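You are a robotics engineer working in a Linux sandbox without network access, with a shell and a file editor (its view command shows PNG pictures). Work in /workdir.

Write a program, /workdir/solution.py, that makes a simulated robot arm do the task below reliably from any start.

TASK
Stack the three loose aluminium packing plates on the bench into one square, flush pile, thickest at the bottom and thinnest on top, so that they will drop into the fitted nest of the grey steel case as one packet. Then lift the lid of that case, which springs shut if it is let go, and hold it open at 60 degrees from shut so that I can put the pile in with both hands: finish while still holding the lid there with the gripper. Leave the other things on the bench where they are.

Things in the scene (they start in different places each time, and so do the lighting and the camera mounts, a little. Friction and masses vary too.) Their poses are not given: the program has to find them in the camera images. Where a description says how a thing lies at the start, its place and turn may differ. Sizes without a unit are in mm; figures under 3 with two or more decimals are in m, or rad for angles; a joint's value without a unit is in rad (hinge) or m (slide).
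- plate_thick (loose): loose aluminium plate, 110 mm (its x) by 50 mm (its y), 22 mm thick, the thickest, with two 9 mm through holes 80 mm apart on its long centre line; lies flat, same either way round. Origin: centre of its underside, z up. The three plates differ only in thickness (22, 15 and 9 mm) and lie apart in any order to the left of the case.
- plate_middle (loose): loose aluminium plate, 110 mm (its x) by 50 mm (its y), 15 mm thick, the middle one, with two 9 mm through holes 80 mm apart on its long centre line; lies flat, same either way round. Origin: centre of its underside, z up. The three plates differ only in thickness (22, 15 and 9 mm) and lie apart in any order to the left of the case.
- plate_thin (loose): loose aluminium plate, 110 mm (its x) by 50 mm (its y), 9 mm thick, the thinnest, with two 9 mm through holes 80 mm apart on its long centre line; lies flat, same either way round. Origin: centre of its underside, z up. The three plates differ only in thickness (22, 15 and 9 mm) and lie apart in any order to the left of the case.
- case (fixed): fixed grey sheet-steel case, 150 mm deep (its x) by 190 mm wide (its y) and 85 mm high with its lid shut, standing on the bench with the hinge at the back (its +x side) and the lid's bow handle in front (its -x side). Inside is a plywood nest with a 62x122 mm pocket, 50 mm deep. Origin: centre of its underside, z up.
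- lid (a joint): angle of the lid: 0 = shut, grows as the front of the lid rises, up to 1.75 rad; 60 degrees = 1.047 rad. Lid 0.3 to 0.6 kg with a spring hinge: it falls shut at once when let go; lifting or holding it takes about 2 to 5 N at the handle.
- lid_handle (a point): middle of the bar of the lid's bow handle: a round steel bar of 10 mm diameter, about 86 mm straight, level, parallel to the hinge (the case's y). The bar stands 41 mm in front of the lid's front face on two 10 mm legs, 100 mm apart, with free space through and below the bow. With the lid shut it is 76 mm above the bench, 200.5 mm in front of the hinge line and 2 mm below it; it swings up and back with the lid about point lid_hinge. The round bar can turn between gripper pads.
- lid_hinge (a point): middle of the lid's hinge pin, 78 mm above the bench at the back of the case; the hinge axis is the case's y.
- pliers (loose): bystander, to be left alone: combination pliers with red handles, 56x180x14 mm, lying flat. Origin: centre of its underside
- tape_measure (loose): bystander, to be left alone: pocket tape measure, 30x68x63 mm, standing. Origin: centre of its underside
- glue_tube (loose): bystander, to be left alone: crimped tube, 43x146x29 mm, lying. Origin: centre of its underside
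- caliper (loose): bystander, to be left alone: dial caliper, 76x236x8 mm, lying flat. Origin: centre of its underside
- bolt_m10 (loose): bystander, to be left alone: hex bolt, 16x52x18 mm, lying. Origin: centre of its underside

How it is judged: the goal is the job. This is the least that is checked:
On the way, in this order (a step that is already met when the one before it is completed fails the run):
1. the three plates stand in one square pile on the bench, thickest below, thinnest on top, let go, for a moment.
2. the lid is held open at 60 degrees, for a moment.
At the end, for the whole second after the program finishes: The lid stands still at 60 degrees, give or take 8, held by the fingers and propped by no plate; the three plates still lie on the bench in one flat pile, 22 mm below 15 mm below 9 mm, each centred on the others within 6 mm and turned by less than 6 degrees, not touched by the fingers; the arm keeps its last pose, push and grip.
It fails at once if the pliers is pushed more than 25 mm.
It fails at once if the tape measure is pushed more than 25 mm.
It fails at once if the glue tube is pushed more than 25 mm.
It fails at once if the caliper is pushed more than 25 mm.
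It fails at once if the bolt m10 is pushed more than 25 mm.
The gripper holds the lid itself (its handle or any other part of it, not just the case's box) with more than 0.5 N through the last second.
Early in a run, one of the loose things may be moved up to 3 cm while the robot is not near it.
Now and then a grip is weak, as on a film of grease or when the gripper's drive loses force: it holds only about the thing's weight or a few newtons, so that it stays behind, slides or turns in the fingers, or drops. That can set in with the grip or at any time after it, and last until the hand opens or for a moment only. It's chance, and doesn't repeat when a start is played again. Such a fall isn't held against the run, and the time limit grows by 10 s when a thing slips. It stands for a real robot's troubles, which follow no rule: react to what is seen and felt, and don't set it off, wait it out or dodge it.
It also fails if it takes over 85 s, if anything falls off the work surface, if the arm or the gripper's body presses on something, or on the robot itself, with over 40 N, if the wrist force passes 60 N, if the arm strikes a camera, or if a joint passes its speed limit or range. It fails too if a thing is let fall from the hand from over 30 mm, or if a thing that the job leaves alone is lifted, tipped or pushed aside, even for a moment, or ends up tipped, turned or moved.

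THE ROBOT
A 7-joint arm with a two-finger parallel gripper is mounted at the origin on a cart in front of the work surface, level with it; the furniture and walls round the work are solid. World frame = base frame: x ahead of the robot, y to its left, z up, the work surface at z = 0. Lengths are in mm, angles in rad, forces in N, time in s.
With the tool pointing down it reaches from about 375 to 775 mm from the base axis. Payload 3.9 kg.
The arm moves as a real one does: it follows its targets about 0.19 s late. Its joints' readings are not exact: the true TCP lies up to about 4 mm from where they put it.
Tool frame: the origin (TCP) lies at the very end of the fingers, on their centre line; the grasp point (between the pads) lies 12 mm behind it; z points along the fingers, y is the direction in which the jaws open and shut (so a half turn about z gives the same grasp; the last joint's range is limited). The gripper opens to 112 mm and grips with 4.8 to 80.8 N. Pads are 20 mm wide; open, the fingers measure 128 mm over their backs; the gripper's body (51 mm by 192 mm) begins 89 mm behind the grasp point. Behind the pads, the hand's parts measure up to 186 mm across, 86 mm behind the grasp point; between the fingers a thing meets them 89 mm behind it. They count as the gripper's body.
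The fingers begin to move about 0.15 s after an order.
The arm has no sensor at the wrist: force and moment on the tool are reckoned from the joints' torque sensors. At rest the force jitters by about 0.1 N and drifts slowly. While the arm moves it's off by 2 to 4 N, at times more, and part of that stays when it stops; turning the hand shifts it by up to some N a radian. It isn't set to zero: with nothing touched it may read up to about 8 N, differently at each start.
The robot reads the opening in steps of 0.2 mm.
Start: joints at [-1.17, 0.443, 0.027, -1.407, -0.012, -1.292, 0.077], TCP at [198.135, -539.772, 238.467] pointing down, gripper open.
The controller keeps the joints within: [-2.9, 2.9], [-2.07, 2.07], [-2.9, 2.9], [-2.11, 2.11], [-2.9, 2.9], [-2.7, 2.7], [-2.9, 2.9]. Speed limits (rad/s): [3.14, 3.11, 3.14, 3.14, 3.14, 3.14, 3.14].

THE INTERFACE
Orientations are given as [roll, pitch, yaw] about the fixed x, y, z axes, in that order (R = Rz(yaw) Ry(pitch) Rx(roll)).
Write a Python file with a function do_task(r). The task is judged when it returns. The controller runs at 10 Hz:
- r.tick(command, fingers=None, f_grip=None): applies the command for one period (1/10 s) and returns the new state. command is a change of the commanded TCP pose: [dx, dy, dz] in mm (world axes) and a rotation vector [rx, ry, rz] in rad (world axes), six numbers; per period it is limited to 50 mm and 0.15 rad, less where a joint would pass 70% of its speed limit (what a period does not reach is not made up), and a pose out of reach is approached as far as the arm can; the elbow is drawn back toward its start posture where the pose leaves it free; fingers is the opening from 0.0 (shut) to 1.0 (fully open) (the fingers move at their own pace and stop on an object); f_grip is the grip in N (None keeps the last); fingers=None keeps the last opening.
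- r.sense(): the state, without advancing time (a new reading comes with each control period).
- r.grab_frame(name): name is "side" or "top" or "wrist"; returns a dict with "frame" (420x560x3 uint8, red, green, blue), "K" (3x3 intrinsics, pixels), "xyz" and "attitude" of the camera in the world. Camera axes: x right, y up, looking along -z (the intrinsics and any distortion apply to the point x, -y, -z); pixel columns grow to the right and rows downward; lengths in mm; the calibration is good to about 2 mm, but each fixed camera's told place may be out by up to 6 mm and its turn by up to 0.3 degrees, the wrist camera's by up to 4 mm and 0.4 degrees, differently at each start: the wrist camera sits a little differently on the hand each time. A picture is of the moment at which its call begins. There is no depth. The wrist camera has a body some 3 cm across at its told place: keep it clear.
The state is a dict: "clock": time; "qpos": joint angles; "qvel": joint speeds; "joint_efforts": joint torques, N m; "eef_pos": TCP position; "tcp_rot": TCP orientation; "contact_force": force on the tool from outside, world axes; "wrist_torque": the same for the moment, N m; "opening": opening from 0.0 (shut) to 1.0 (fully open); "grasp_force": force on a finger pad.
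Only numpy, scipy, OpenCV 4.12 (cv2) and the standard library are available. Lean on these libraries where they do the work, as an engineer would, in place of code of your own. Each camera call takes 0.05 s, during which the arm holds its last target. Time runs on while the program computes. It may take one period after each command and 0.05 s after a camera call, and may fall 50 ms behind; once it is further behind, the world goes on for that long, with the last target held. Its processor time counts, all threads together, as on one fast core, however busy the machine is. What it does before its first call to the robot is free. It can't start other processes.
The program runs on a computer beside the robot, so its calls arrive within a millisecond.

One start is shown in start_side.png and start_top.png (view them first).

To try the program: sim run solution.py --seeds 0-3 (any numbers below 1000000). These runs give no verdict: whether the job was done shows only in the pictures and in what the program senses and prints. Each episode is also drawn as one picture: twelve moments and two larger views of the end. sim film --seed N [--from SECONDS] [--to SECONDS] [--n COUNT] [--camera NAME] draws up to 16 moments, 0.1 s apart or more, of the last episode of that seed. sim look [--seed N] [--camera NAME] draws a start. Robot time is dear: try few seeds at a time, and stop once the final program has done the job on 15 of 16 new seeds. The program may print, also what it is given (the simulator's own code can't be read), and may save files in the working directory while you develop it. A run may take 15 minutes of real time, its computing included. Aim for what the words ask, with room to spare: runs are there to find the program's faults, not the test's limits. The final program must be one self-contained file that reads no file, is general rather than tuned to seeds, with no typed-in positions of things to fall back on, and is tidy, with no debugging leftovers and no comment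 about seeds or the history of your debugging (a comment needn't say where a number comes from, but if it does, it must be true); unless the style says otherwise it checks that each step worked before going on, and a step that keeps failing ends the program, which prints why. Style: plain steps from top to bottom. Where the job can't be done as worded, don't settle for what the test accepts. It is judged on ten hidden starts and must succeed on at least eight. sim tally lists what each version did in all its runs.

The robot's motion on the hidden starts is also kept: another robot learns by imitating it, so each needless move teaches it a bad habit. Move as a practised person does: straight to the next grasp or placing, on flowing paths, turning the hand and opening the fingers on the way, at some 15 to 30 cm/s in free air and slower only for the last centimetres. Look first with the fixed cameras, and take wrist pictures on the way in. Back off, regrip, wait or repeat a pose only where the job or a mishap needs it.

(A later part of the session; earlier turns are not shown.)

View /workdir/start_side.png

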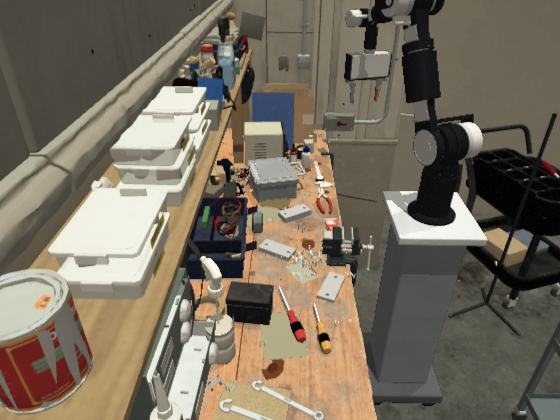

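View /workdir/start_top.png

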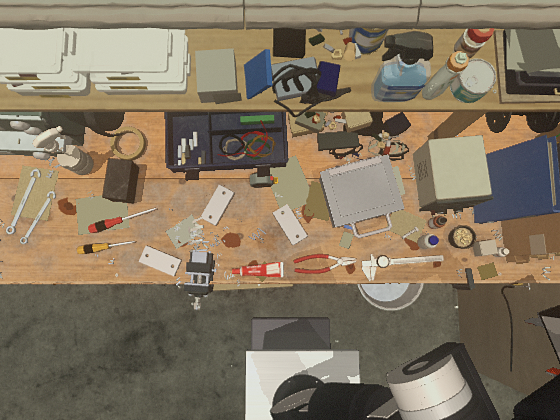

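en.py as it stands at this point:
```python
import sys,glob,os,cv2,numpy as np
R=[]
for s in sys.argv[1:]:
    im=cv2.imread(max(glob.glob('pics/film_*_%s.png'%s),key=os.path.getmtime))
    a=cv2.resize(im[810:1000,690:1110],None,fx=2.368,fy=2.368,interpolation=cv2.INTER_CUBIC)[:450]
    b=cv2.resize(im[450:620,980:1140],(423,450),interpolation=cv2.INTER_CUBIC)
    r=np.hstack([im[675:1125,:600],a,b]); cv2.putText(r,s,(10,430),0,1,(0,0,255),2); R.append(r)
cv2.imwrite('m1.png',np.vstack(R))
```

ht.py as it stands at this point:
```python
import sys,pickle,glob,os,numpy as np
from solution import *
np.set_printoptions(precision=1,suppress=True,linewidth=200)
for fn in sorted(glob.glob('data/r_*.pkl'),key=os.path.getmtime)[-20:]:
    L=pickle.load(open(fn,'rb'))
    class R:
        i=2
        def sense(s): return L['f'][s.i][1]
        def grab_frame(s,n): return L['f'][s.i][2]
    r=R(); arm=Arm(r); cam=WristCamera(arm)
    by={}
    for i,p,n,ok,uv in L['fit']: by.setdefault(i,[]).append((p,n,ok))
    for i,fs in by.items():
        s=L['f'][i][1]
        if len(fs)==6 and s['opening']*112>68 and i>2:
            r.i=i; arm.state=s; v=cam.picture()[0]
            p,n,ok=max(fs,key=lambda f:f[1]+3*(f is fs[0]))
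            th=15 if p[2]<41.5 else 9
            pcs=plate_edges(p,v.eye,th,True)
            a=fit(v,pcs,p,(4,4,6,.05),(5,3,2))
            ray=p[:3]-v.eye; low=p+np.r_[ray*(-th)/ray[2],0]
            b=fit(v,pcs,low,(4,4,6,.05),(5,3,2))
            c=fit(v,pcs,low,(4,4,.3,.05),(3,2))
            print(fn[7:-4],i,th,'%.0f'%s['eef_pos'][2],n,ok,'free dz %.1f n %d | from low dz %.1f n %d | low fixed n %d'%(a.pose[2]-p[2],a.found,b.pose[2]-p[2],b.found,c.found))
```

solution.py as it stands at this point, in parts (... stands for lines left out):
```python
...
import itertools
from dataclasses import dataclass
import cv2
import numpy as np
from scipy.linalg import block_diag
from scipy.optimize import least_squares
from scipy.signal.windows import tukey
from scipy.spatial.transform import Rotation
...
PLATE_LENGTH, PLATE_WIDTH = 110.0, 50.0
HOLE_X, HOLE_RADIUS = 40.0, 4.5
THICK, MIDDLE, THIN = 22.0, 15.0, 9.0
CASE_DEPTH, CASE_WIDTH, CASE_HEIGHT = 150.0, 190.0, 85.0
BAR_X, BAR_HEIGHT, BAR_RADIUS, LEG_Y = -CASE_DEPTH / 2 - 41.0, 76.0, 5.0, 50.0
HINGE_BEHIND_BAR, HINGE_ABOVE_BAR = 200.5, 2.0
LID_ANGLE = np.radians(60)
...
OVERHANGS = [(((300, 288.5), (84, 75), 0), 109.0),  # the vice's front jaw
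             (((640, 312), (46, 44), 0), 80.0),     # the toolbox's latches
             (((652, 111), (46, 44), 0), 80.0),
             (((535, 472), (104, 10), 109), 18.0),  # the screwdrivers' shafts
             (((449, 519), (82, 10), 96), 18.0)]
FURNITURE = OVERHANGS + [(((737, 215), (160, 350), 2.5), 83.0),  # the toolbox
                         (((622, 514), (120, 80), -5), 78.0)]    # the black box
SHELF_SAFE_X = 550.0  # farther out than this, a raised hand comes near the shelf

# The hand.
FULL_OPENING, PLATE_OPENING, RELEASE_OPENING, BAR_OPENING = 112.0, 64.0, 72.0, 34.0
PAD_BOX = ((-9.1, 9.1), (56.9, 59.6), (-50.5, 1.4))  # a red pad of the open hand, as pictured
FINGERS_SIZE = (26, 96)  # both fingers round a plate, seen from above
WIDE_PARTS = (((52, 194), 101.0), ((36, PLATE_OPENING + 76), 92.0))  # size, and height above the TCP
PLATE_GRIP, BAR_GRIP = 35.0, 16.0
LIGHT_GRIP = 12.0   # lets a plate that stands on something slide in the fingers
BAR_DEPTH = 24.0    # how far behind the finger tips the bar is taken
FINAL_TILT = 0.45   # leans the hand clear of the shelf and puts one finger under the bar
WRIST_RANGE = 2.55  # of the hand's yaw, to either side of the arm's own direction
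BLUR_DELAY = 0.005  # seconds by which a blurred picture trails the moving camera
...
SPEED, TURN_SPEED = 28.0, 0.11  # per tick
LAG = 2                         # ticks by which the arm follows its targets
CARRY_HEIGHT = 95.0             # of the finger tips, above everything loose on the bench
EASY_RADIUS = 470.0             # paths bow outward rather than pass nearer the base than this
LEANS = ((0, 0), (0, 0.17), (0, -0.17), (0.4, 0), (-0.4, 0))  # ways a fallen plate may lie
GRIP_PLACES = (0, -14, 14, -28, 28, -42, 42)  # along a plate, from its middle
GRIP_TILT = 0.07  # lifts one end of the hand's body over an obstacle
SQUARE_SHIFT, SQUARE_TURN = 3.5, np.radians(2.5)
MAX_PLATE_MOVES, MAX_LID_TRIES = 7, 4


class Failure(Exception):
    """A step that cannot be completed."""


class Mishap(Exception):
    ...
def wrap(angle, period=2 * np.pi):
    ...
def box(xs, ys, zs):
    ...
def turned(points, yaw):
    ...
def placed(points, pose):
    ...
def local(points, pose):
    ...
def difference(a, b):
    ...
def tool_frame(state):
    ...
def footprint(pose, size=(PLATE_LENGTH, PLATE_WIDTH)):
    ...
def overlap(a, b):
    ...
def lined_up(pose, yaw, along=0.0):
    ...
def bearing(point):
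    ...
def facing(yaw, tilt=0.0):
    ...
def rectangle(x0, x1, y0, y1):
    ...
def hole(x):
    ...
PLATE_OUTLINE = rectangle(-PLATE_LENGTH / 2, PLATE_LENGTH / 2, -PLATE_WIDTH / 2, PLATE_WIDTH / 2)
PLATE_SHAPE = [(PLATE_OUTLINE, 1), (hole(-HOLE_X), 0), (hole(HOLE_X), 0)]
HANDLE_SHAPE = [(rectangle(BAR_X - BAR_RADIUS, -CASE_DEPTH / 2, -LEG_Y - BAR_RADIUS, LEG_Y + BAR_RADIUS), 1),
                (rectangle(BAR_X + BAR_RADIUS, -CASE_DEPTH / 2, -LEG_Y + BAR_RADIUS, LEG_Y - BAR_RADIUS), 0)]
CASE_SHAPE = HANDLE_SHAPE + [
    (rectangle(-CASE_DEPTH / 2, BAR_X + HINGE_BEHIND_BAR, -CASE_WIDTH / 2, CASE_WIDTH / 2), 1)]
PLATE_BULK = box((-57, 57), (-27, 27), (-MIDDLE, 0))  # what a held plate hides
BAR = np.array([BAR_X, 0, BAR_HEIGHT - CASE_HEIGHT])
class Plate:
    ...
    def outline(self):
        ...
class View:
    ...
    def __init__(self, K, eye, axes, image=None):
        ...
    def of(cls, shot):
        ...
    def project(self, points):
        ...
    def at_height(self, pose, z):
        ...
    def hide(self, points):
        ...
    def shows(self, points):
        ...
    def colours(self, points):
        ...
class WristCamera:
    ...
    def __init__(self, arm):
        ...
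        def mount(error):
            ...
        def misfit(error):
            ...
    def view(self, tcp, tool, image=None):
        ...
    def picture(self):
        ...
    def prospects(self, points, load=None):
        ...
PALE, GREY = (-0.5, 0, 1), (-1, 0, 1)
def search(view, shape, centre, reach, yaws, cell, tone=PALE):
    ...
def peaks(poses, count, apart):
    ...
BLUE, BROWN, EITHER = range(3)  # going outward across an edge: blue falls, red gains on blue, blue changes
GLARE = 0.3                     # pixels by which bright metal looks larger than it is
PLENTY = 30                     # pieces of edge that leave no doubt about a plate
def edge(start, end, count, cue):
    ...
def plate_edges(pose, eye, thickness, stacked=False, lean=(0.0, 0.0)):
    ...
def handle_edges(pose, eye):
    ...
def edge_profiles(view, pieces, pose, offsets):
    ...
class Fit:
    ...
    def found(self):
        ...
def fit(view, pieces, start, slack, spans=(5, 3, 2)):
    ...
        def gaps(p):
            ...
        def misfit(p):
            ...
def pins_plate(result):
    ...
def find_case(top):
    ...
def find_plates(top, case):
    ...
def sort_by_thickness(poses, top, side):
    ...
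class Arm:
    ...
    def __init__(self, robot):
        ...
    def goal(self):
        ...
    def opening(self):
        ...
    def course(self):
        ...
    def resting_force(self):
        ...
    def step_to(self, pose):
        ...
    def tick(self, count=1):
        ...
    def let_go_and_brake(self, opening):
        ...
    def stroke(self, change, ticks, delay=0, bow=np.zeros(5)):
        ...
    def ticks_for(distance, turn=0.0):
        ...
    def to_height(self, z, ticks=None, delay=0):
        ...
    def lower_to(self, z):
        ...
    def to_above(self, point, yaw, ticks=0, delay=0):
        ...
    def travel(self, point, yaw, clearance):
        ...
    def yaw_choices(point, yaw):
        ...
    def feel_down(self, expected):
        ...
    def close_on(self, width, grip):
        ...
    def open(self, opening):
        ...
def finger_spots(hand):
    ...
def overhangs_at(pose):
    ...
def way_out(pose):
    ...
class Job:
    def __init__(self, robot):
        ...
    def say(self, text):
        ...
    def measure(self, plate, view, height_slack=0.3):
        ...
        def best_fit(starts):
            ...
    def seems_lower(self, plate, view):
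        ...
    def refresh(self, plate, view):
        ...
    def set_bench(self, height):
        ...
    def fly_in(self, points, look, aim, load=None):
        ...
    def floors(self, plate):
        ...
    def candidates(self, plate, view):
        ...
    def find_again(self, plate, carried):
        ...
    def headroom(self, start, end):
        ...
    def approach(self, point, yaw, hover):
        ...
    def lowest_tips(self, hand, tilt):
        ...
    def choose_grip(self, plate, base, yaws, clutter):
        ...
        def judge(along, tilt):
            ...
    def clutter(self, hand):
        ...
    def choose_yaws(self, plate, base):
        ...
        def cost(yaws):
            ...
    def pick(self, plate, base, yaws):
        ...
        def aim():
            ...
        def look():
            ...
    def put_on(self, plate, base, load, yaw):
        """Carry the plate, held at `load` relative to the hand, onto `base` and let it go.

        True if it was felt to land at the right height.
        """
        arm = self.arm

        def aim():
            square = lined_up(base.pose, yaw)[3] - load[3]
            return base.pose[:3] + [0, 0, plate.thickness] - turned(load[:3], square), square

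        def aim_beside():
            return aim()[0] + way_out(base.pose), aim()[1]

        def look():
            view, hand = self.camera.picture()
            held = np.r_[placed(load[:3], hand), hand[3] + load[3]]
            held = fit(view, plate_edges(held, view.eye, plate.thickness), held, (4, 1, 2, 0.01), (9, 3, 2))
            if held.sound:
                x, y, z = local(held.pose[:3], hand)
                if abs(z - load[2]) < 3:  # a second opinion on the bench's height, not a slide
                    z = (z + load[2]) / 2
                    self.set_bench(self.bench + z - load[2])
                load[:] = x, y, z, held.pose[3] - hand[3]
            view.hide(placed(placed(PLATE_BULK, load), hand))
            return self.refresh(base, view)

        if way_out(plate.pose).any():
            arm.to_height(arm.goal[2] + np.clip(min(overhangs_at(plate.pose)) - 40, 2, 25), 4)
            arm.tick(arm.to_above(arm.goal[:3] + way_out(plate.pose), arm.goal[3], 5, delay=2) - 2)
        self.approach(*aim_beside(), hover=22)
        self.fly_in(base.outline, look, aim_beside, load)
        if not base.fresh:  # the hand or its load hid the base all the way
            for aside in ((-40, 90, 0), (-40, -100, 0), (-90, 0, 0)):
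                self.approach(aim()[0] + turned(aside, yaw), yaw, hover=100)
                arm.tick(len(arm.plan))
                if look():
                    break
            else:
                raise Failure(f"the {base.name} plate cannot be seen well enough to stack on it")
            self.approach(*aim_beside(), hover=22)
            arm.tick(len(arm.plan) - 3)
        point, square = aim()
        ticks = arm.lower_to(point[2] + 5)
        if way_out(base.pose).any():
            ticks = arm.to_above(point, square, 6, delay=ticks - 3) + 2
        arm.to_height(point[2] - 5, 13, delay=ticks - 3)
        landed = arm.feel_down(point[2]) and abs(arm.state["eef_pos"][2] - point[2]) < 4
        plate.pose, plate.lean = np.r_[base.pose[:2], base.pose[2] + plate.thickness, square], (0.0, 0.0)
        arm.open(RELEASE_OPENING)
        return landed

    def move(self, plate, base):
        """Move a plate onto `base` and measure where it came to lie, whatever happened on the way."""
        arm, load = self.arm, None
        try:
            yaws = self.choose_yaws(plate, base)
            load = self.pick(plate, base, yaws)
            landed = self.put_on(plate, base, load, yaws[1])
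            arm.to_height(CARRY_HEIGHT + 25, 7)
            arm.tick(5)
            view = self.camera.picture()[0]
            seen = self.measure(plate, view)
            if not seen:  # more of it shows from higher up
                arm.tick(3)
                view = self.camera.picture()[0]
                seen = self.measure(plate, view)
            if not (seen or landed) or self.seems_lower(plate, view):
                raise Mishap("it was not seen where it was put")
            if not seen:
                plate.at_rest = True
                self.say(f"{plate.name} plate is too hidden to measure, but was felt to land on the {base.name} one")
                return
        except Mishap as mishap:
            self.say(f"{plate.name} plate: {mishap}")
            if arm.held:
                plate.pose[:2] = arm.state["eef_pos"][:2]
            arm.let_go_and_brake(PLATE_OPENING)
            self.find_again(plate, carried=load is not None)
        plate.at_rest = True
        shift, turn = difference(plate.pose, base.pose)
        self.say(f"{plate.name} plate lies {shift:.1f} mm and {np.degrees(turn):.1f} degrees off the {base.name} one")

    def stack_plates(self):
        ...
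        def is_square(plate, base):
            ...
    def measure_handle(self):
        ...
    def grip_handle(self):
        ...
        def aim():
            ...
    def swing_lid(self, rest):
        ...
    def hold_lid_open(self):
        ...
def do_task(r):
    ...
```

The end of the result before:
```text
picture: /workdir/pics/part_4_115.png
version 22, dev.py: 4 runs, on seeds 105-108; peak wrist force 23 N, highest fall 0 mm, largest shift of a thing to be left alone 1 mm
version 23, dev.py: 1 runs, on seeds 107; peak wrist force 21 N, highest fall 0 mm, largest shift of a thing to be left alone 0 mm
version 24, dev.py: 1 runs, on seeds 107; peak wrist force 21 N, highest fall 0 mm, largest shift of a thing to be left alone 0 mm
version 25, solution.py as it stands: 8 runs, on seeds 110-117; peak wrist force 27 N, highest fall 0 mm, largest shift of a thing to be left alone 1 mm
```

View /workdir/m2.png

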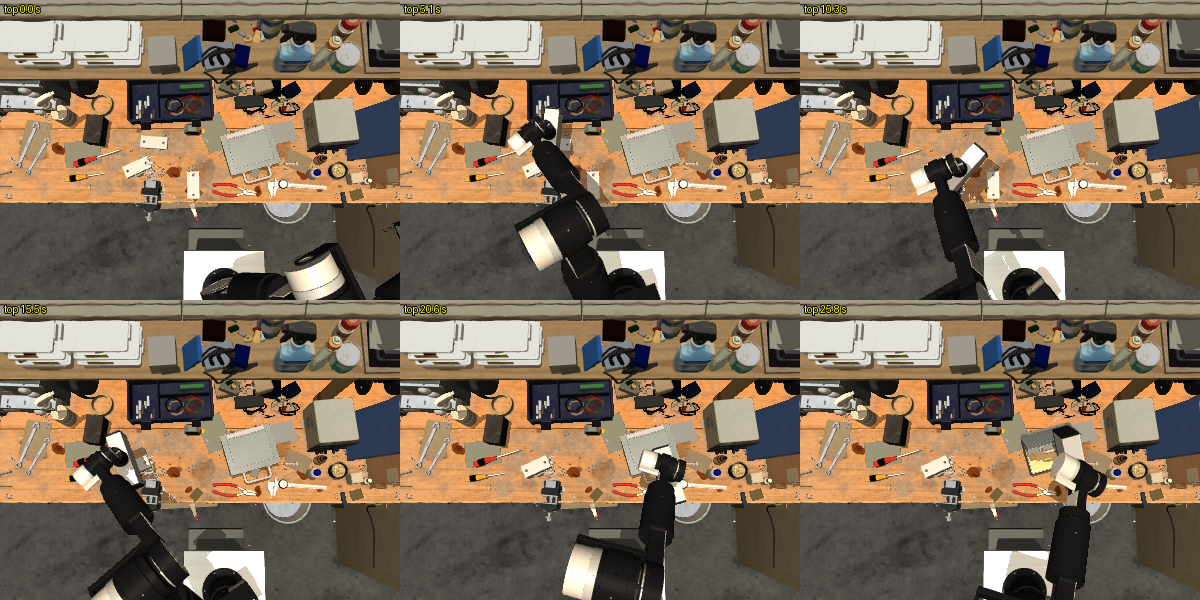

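```bash
cd /workdir && sim run solution.py --seeds 118-121 | grep -v drawn; python en.py 118 119 120 121
```

View /workdir/m1.png

```text
seed 118: ran (24.4 s, 0.15 s of it while the program computed)
  peaks (forces smoothed over 0.04 s; joint_speed as a share of its limit): {'wrist_N': 18.52, 'joint_speed': 0.35}
  printed:
      9.1 s: middle plate lies 0.8 mm and 0.1 degrees off the thick one
     15.8 s: thin plate lies 1.3 mm and 0.1 degrees off the middle one
     23.1 s: the pile is made and the lid is held open
seed 119: ran (25.19 s, 0.14 s of it while the program computed)
  peaks (forces smoothed over 0.04 s; joint_speed as a share of its limit): {'wrist_N': 23.42, 'joint_speed': 0.25}
  printed:
     10.1 s: middle plate lies 1.6 mm and 0.2 degrees off the thick one
     17.6 s: thin plate lies 2.2 mm and 0.1 degrees off the middle one
     23.9 s: the pile is made and the lid is held open
seed 120: ran (26.33 s, 0.43 s of it while the program computed)
  peaks (forces smoothed over 0.04 s; joint_speed as a share of its limit): {'wrist_N': 12.16, 'joint_speed': 0.26}
  printed:
     12.1 s: middle plate lies 1.1 mm and 0.3 degrees off the thick one
     18.2 s: thin plate lies 0.5 mm and 0.0 degrees off the middle one
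     25.0 s: the pile is made and the lid is held open
seed 121: ran (32.93 s, 1.13 s of it while the program computed)
  peaks (forces smoothed over 0.04 s; joint_speed as a share of its limit): {'wrist_N': 15.93, 'joint_speed': 0.29}
  printed:
     10.0 s: middle plate lies 1.2 mm and 0.1 degrees off the thick one
     16.9 s: thin plate: it was not seen where it was put
     18.8 s: thin plate lies 8.7 mm and 0.2 degrees off the middle one
     24.5 s: thin plate lies 2.1 mm and 0.5 degrees off the middle one
     31.6 s: the pile is made and the lid is held open
4 run
```

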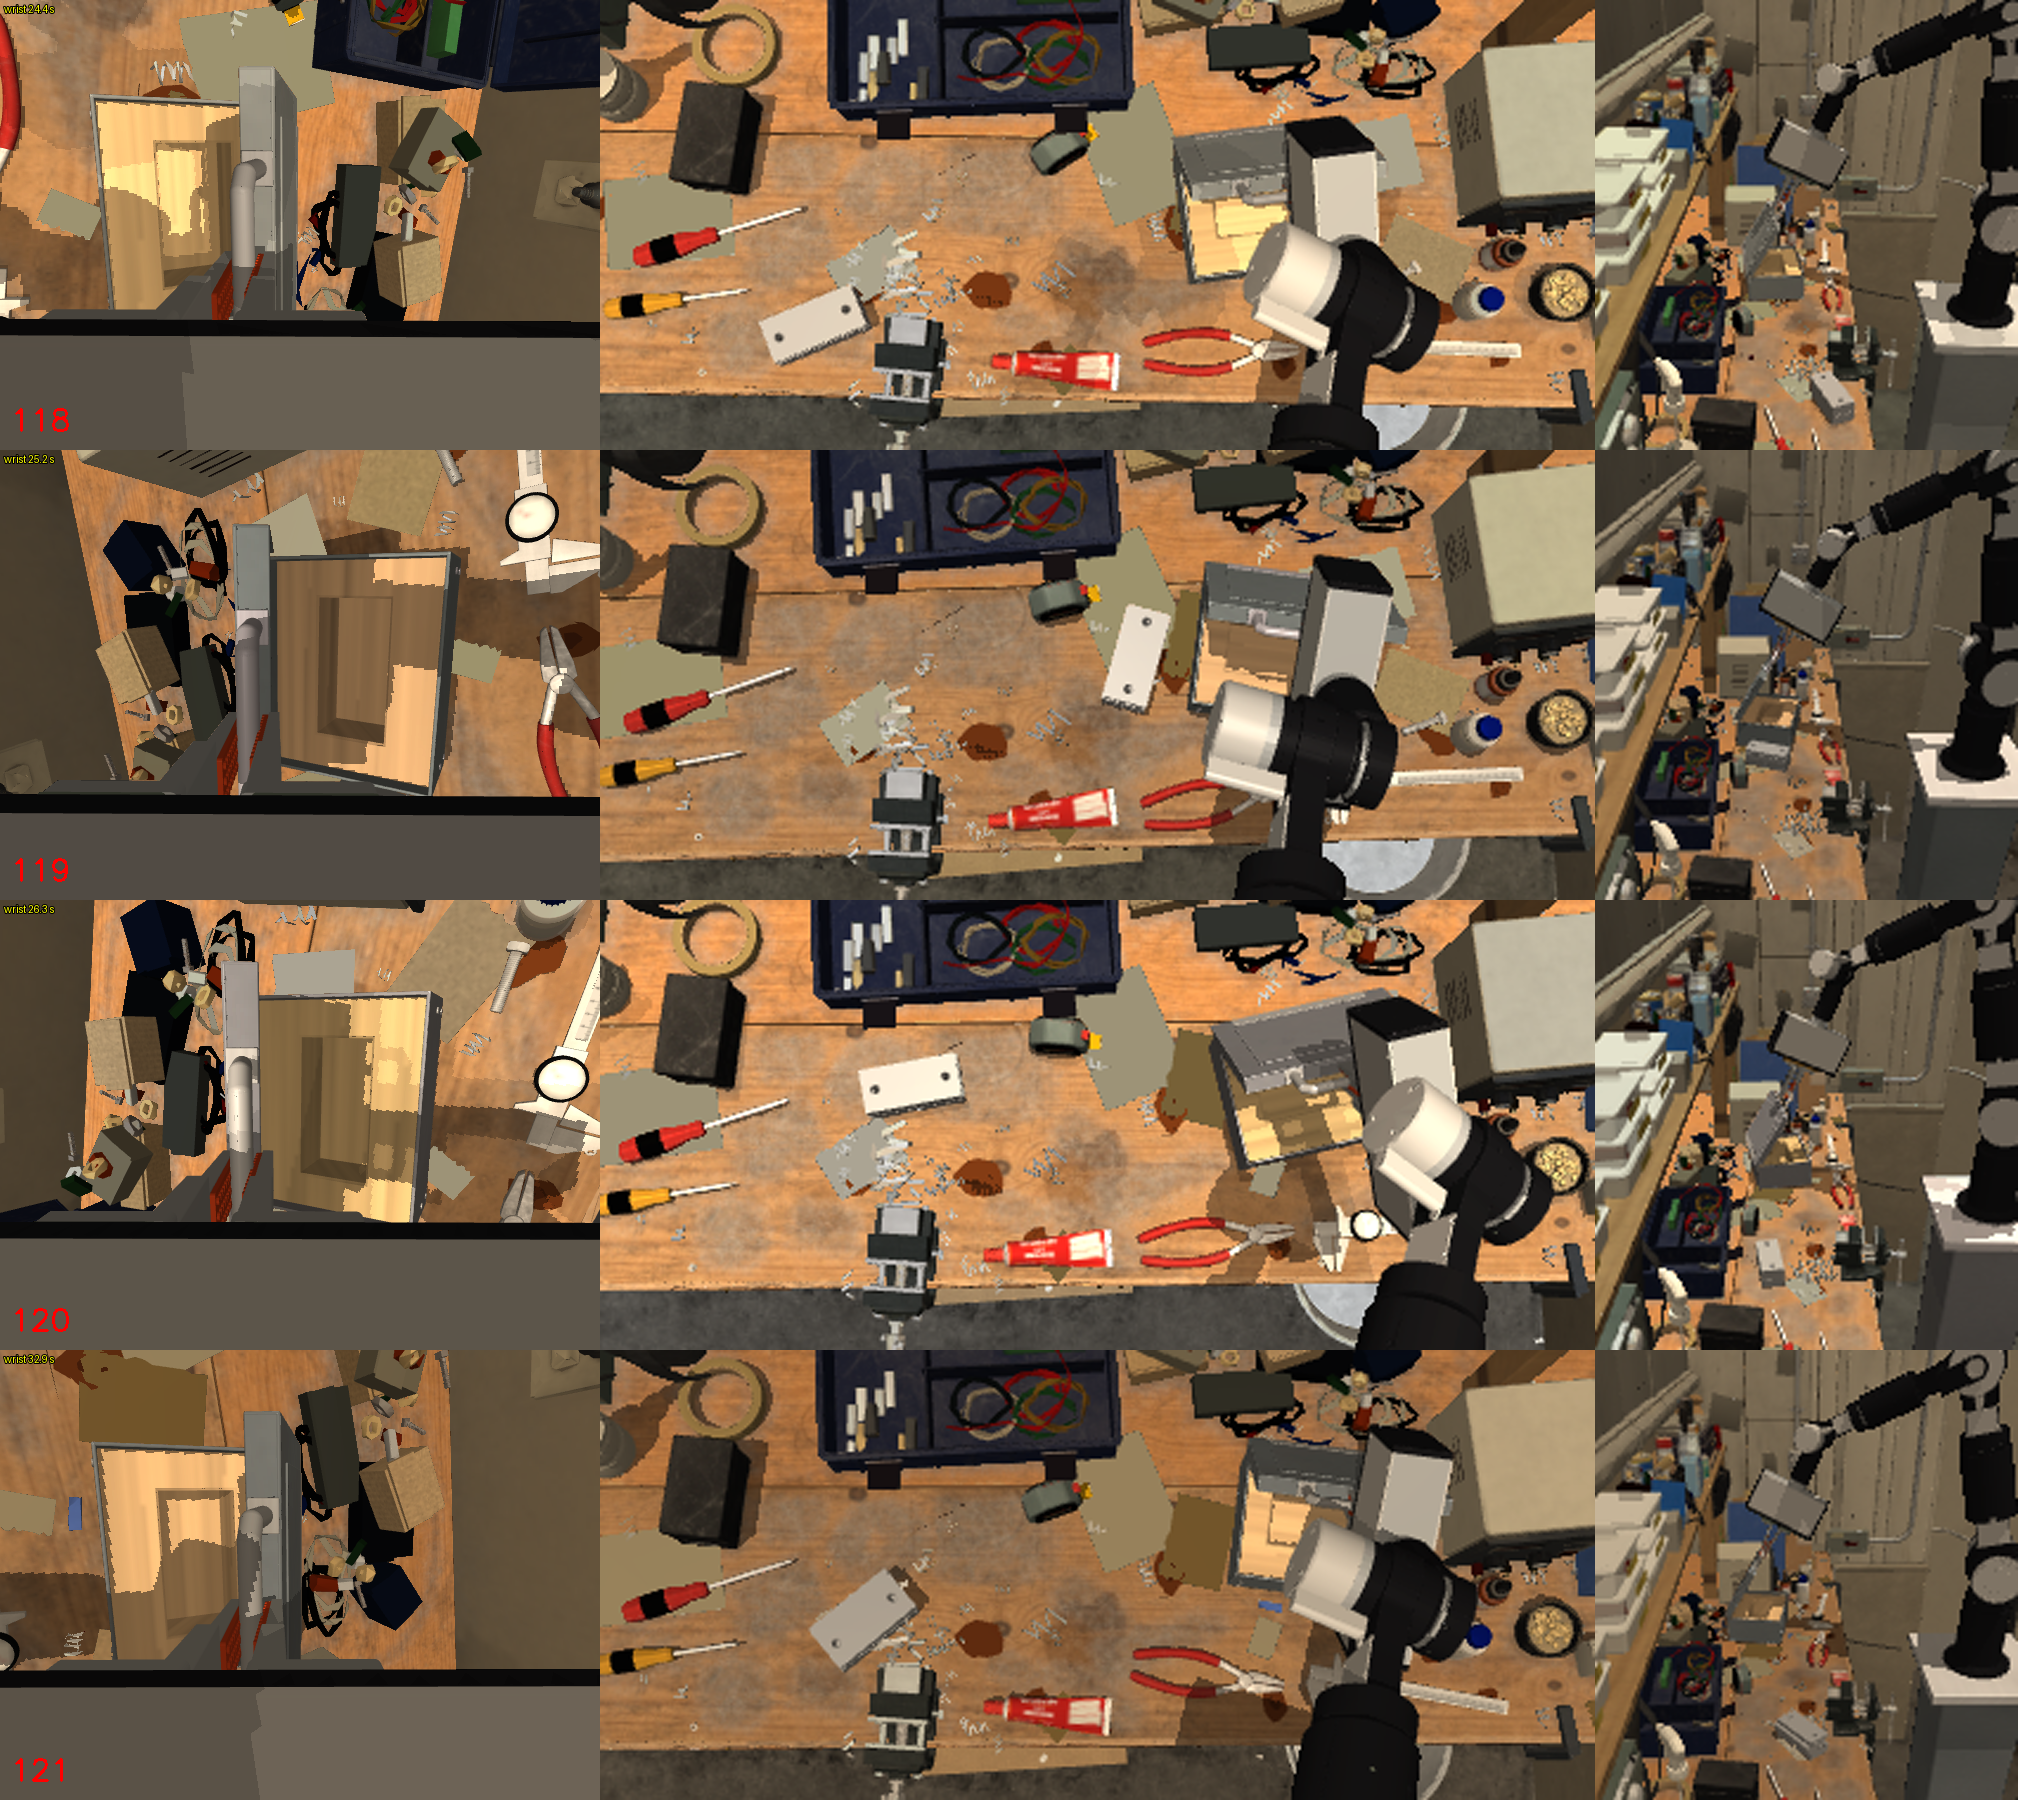

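```bash
cd /workdir && sim film --seed 121 --from 12 --to 26 --n 16 --camera wrist; cp $(ls -t pics/*121* | head -1) m2.png; sim film --seed 121 --from 32 --to 32.5 --n 1 --camera side; python -c "
import cv2,glob,os
im=cv2.imread(max(glob.glob('pics/*121*'),key=os.path.getmtime)); print(im.shape); h,w=im.shape[:2]; cv2.imwrite('m3.png',im)"
```

View /workdir/m2.png

View /workdir/m3.png

```text
picture: /workdir/pics/part_5_121.png
picture: /workdir/pics/part_6_121.png
(450, 1200, 3)
```

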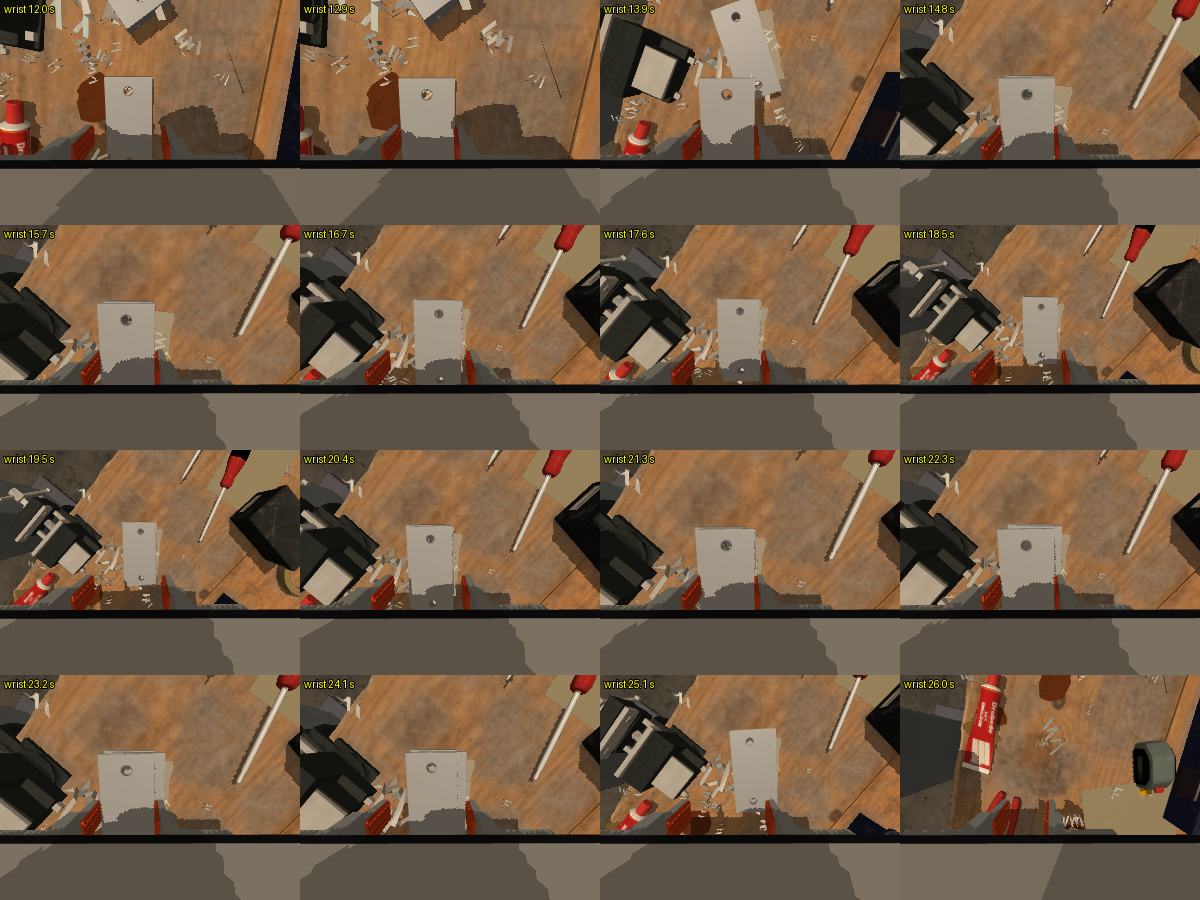

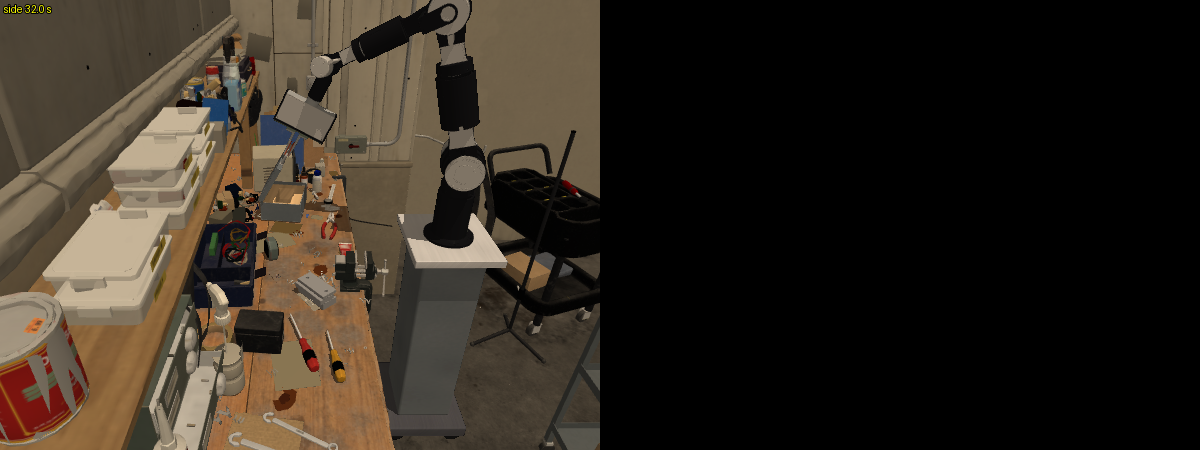

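```bash
cd /workdir && python - <<'E'
import subprocess,cv2,numpy as np
T=[]
for a,b in ((14.2,14.8),(15.5,15.9),(16.1,16.4),(16.7,18.5),(20.6,21.3),(21.6,22.3),(23.2,24.4)):
    o=subprocess.run(f'sim film --seed 121 --from {a} --to {b} --n 2 --camera wrist',shell=True,capture_output=True,text=True).stdout.split()[-1]
    im=cv2.imread(o)
    for k in (0,1):
        c=cv2.resize(im[110:330,150+600*k:390+600*k],None,fx=2,fy=2,interpolation=cv2.INTER_CUBIC); cv2.putText(c,str((a,b)[k]),(5,25),0,.8,(0,255,255),2); T.append(c)
T+=[T[0]*0]*2
cv2.imwrite('m2.png',np.vstack([np.hstack(T[i:i+4]) for i in range(0,16,4)]))
E
```

View /workdir/m2.png

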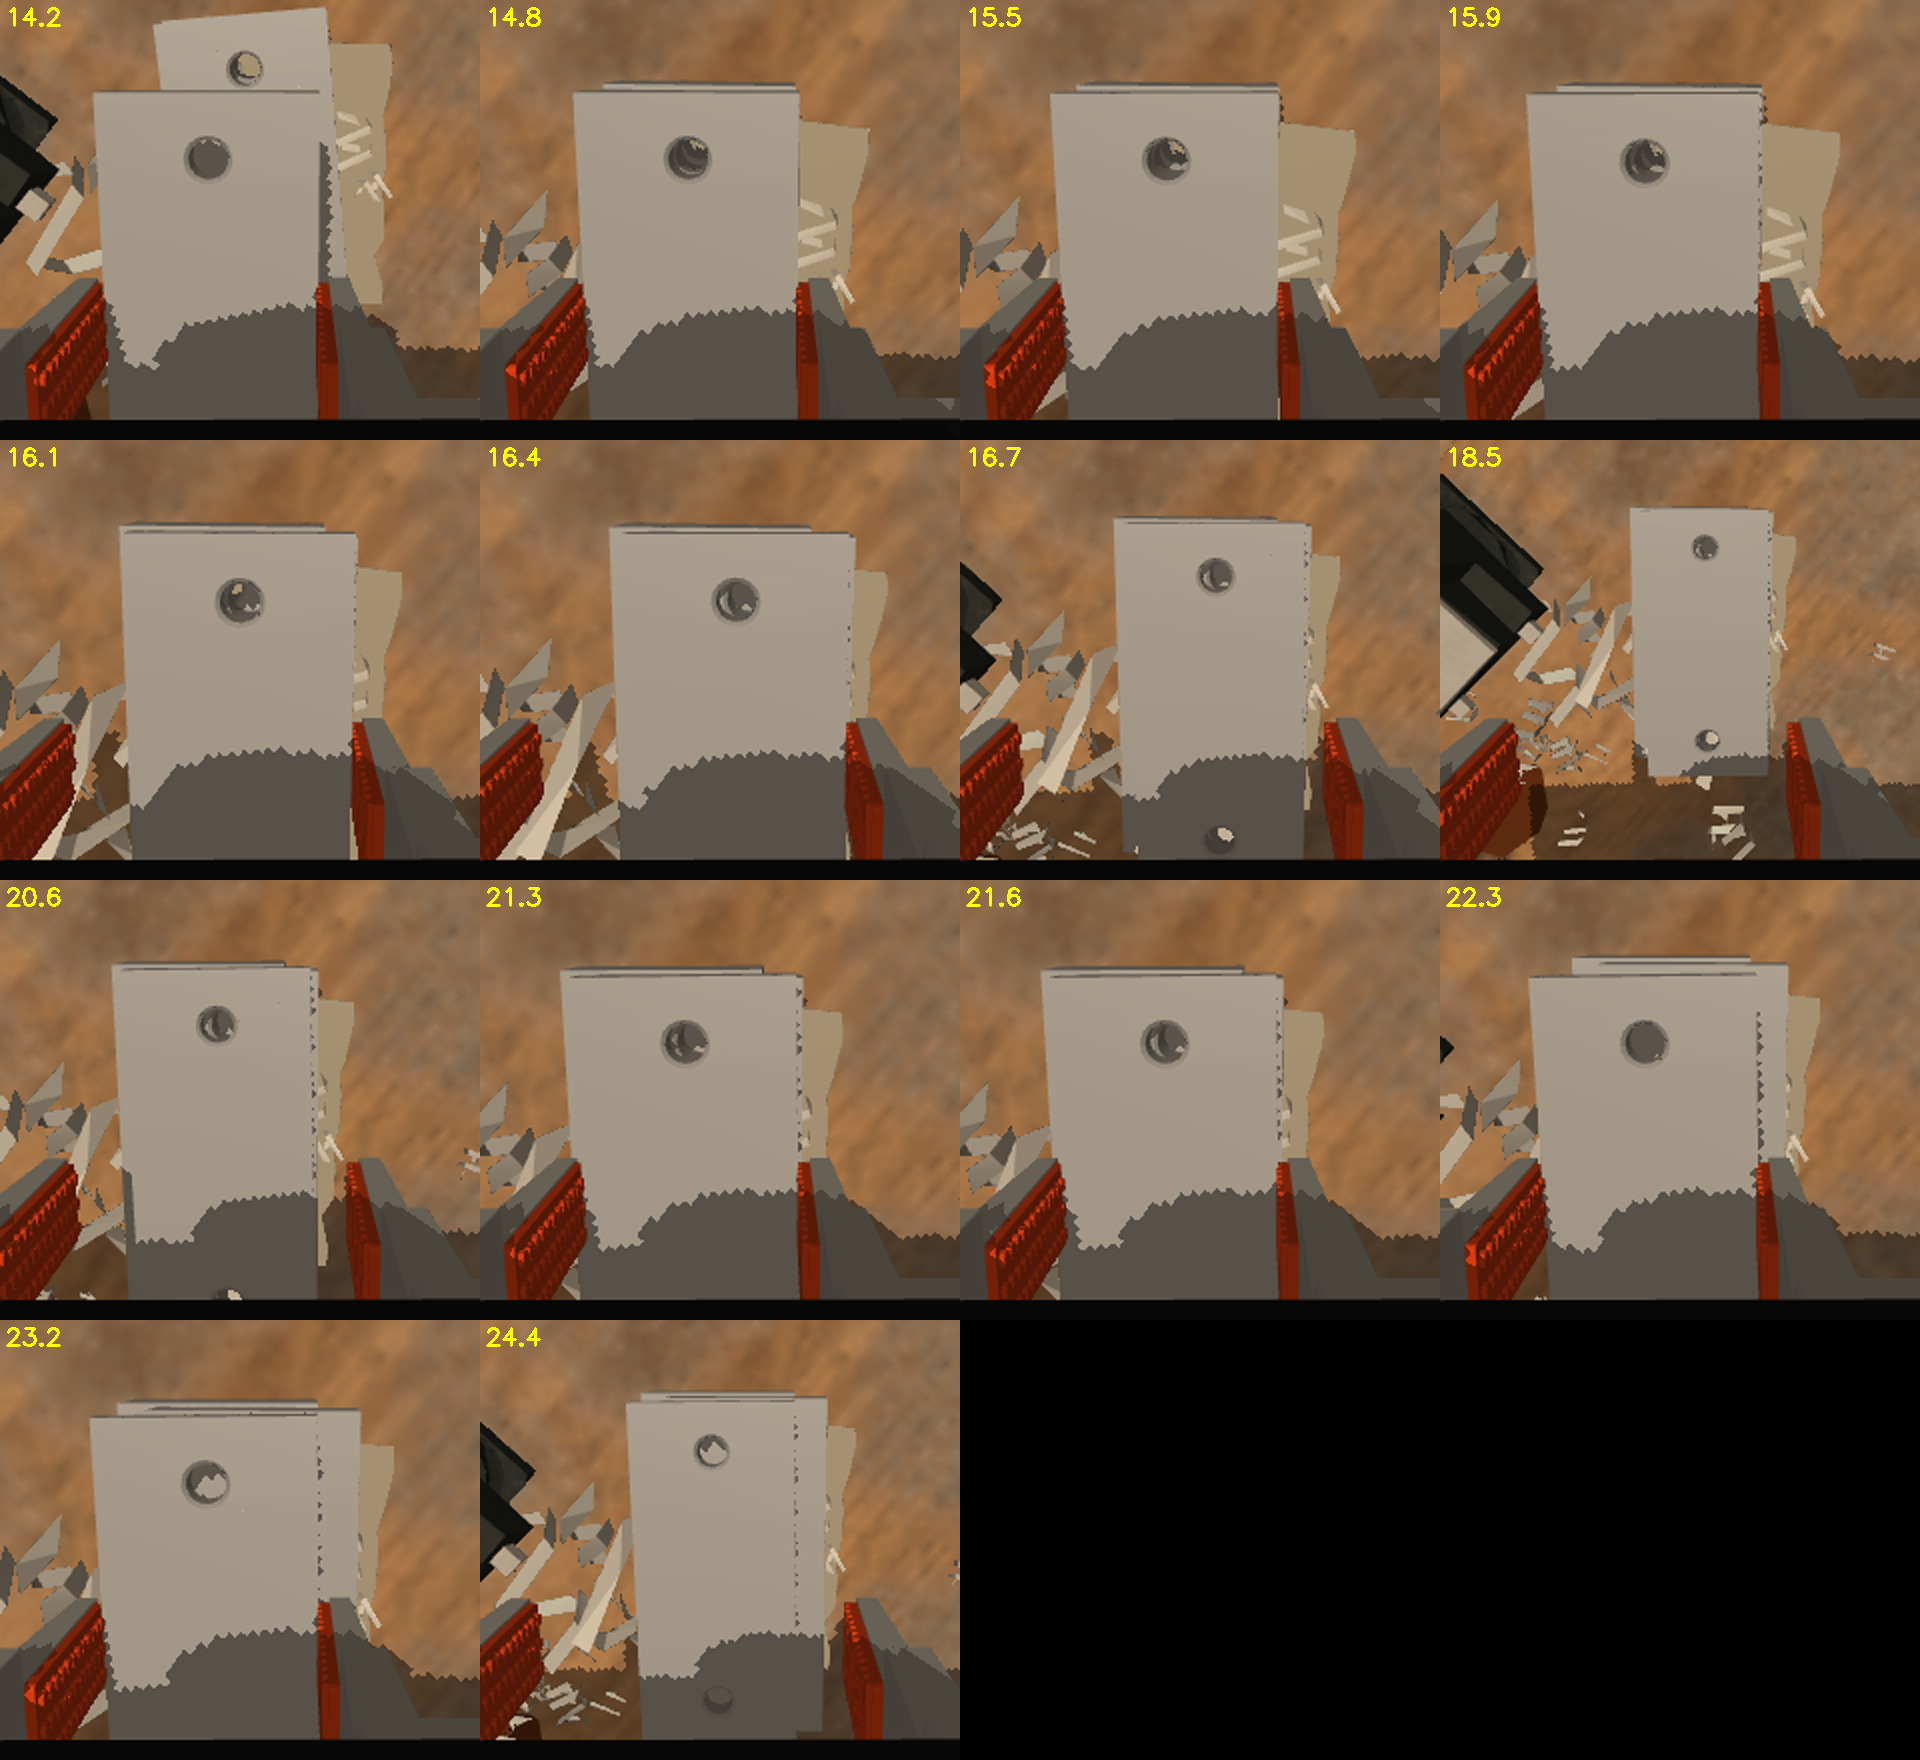

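```bash
cd /workdir && cat > e.py <<'E'
exec(open('ed.py').read())
rep('''        arm.open(RELEASE_OPENING)
        return landed
''','''        # Only a crack until the hand has risen, in case a finger tip rests on the plate below.
        arm.fingers, arm.held = PLATE_WIDTH + 4, None
        arm.tick(2)
        arm.to_height(CARRY_HEIGHT + 25, 8)
        arm.tick(2)
        arm.fingers = PLATE_OPENING
        arm.tick(4)
        return landed
''')
rep('''            arm.to_height(CARRY_HEIGHT + 25, 7)
            arm.tick(5)
''','')
rep("onto `base` and let it go.\n","onto `base`, let it go and rise.\n")
rep("FULL_OPENING, PLATE_OPENING, RELEASE_OPENING, BAR_OPENING = 112.0, 64.0, 72.0, 34.0","FULL_OPENING, PLATE_OPENING, BAR_OPENING = 112.0, 64.0, 34.0")
rep('''            load = self.pick(plate, base, yaws)
''','''            load = self.pick(plate, base, yaws)
            if plate.at_rest and base in self.plates and difference(plate.pose, base.pose)[0] < PLATE_LENGTH:
                base.fresh = base.at_rest = False  # what put this plate wrong may have shifted that one
''')
rep("MAX_PLATE_MOVES, MAX_LID_TRIES = 7, 4","MAX_PLATE_MOVES, MAX_LID_TRIES = 8, 4")
save()
E
python e.py; grep -n "def move" -A36 solution.py
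cat > inj2.py <<'E'

_put=Job.put_on; _n=[0]
def put_on(self,plate,base,load,yaw):
    _n[0]+=1; a=self.arm
    if _n[0]==2:
        old=a.feel_down
        def fd(e):
            a.feel_down=old; a.to_above(a.goal[:3]+turned([0,1.5,0],yaw),a.goal[3],4)
            while len(a.plan):
                a.tick()
                if a.state['eef_pos'][2]<e+4: a.grip=4.8
            a.tick(2); print('press',a.state['eef_pos'][2]-e,a.state['contact_force'])
            if DRAG: a.open(72); a.tick(2)
            return False
        a.feel_down=fd
    return _put(self,plate,base,load,yaw)
Job.put_on=put_on
E
(cat solution.py inj2.py; echo "DRAG=0"; cat hook.py) > dev2.py;(cat solution.py inj2.py; echo "DRAG=1"; cat hook.py) > dev3.py; sim run dev2.py --seeds 121; python - <<'E'
import glob,os,shutil; shutil.copy(max(glob.glob('data/r_*.pkl'),key=os.path.getmtime),'data/r_1.pkl')
E
sim run dev3.py --seeds 121
```

```text
916:    def move(self, plate, base):
917-        """Move a plate onto `base` and measure where it came to lie, whatever happened on the way."""
918-        arm, load = self.arm, None
919-        try:
920-            yaws = self.choose_yaws(plate, base)
921-            load = self.pick(plate, base, yaws)
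922-            if plate.at_rest and base in self.plates and difference(plate.pose, base.pose)[0] < PLATE_LENGTH:
923-                base.fresh = base.at_rest = False  # what put this plate wrong may have shifted that one
924-            landed = self.put_on(plate, base, load, yaws[1])
925-            view = self.camera.picture()[0]
926-            seen = self.measure(plate, view)
927-            if not seen:  # more of it shows from higher up
928-                arm.tick(3)
929-                view = self.camera.picture()[0]
930-                seen = self.measure(plate, view)
931-            if not (seen or landed) or self.seems_lower(plate, view):
932-                raise Mishap("it was not seen where it was put")
933-            if not seen:
934-                plate.at_rest = True
935-                self.say(f"{plate.name} plate is too hidden to measure, but was felt to land on the {base.name} one")
936-                return
937-        except Mishap as mishap:
938-            self.say(f"{plate.name} plate: {mishap}")
939-            if arm.held:
940-                plate.pose[:2] = arm.state["eef_pos"][:2]
941-            arm.let_go_and_brake(PLATE_OPENING)
942-            self.find_again(plate, carried=load is not None)
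943-        plate.at_rest = True
944-        shift, turn = difference(plate.pose, base.pose)
945-        self.say(f"{plate.name} plate lies {shift:.1f} mm and {np.degrees(turn):.1f} degrees off the {base.name} one")
946-
947-    def stack_plates(self):
948-        thick, middle, thin = self.plates
949-        spare = Plate("spare", 0.0, thin.pose - [0, 0, THIN, 0], fresh=True)
950-
951-        def is_square(plate, base):
952-            shift, turn = difference(plate.pose, base.pose)
seed 121: ran (26.77 s, 1.02 s of it while the program computed)
  peaks (forces smoothed over 0.04 s; joint_speed as a share of its limit): {'wrist_N': 16.2, 'joint_speed': 0.29}
  printed:
     10.0 s: middle plate lies 1.1 mm and 0.1 degrees off the thick one
    press -3.528966792636396 [ 0.63 -0.14  8.29]
     17.3 s: thin plate: it was not seen where it was put
     17.8 s: thin plate lies 2.1 mm and 1.0 degrees off the middle one
     25.4 s: the pile is made and the lid is held open
    data/r_104744.pkl
seed 121 drawn, picture: /workdir/pics/film_100_121.png
1 run
seed 121: ran (26.2 s, 0.45 s of it while the program computed)
  peaks (forces smoothed over 0.04 s; joint_speed as a share of its limit): {'wrist_N': 11.7, 'joint_speed': 0.29}
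  printed:
     10.4 s: middle plate lies 0.9 mm and 0.5 degrees off the thick one
    press -3.5253242399667997 [ 1.73 -0.93  8.02]
     17.7 s: thin plate lies 2.2 mm and 0.6 degrees off the middle one
     24.8 s: the pile is made and the lid is held open
    data/r_104744.pkl
seed 121 drawn, picture: /workdir/pics/film_101_121.png
1 run
```

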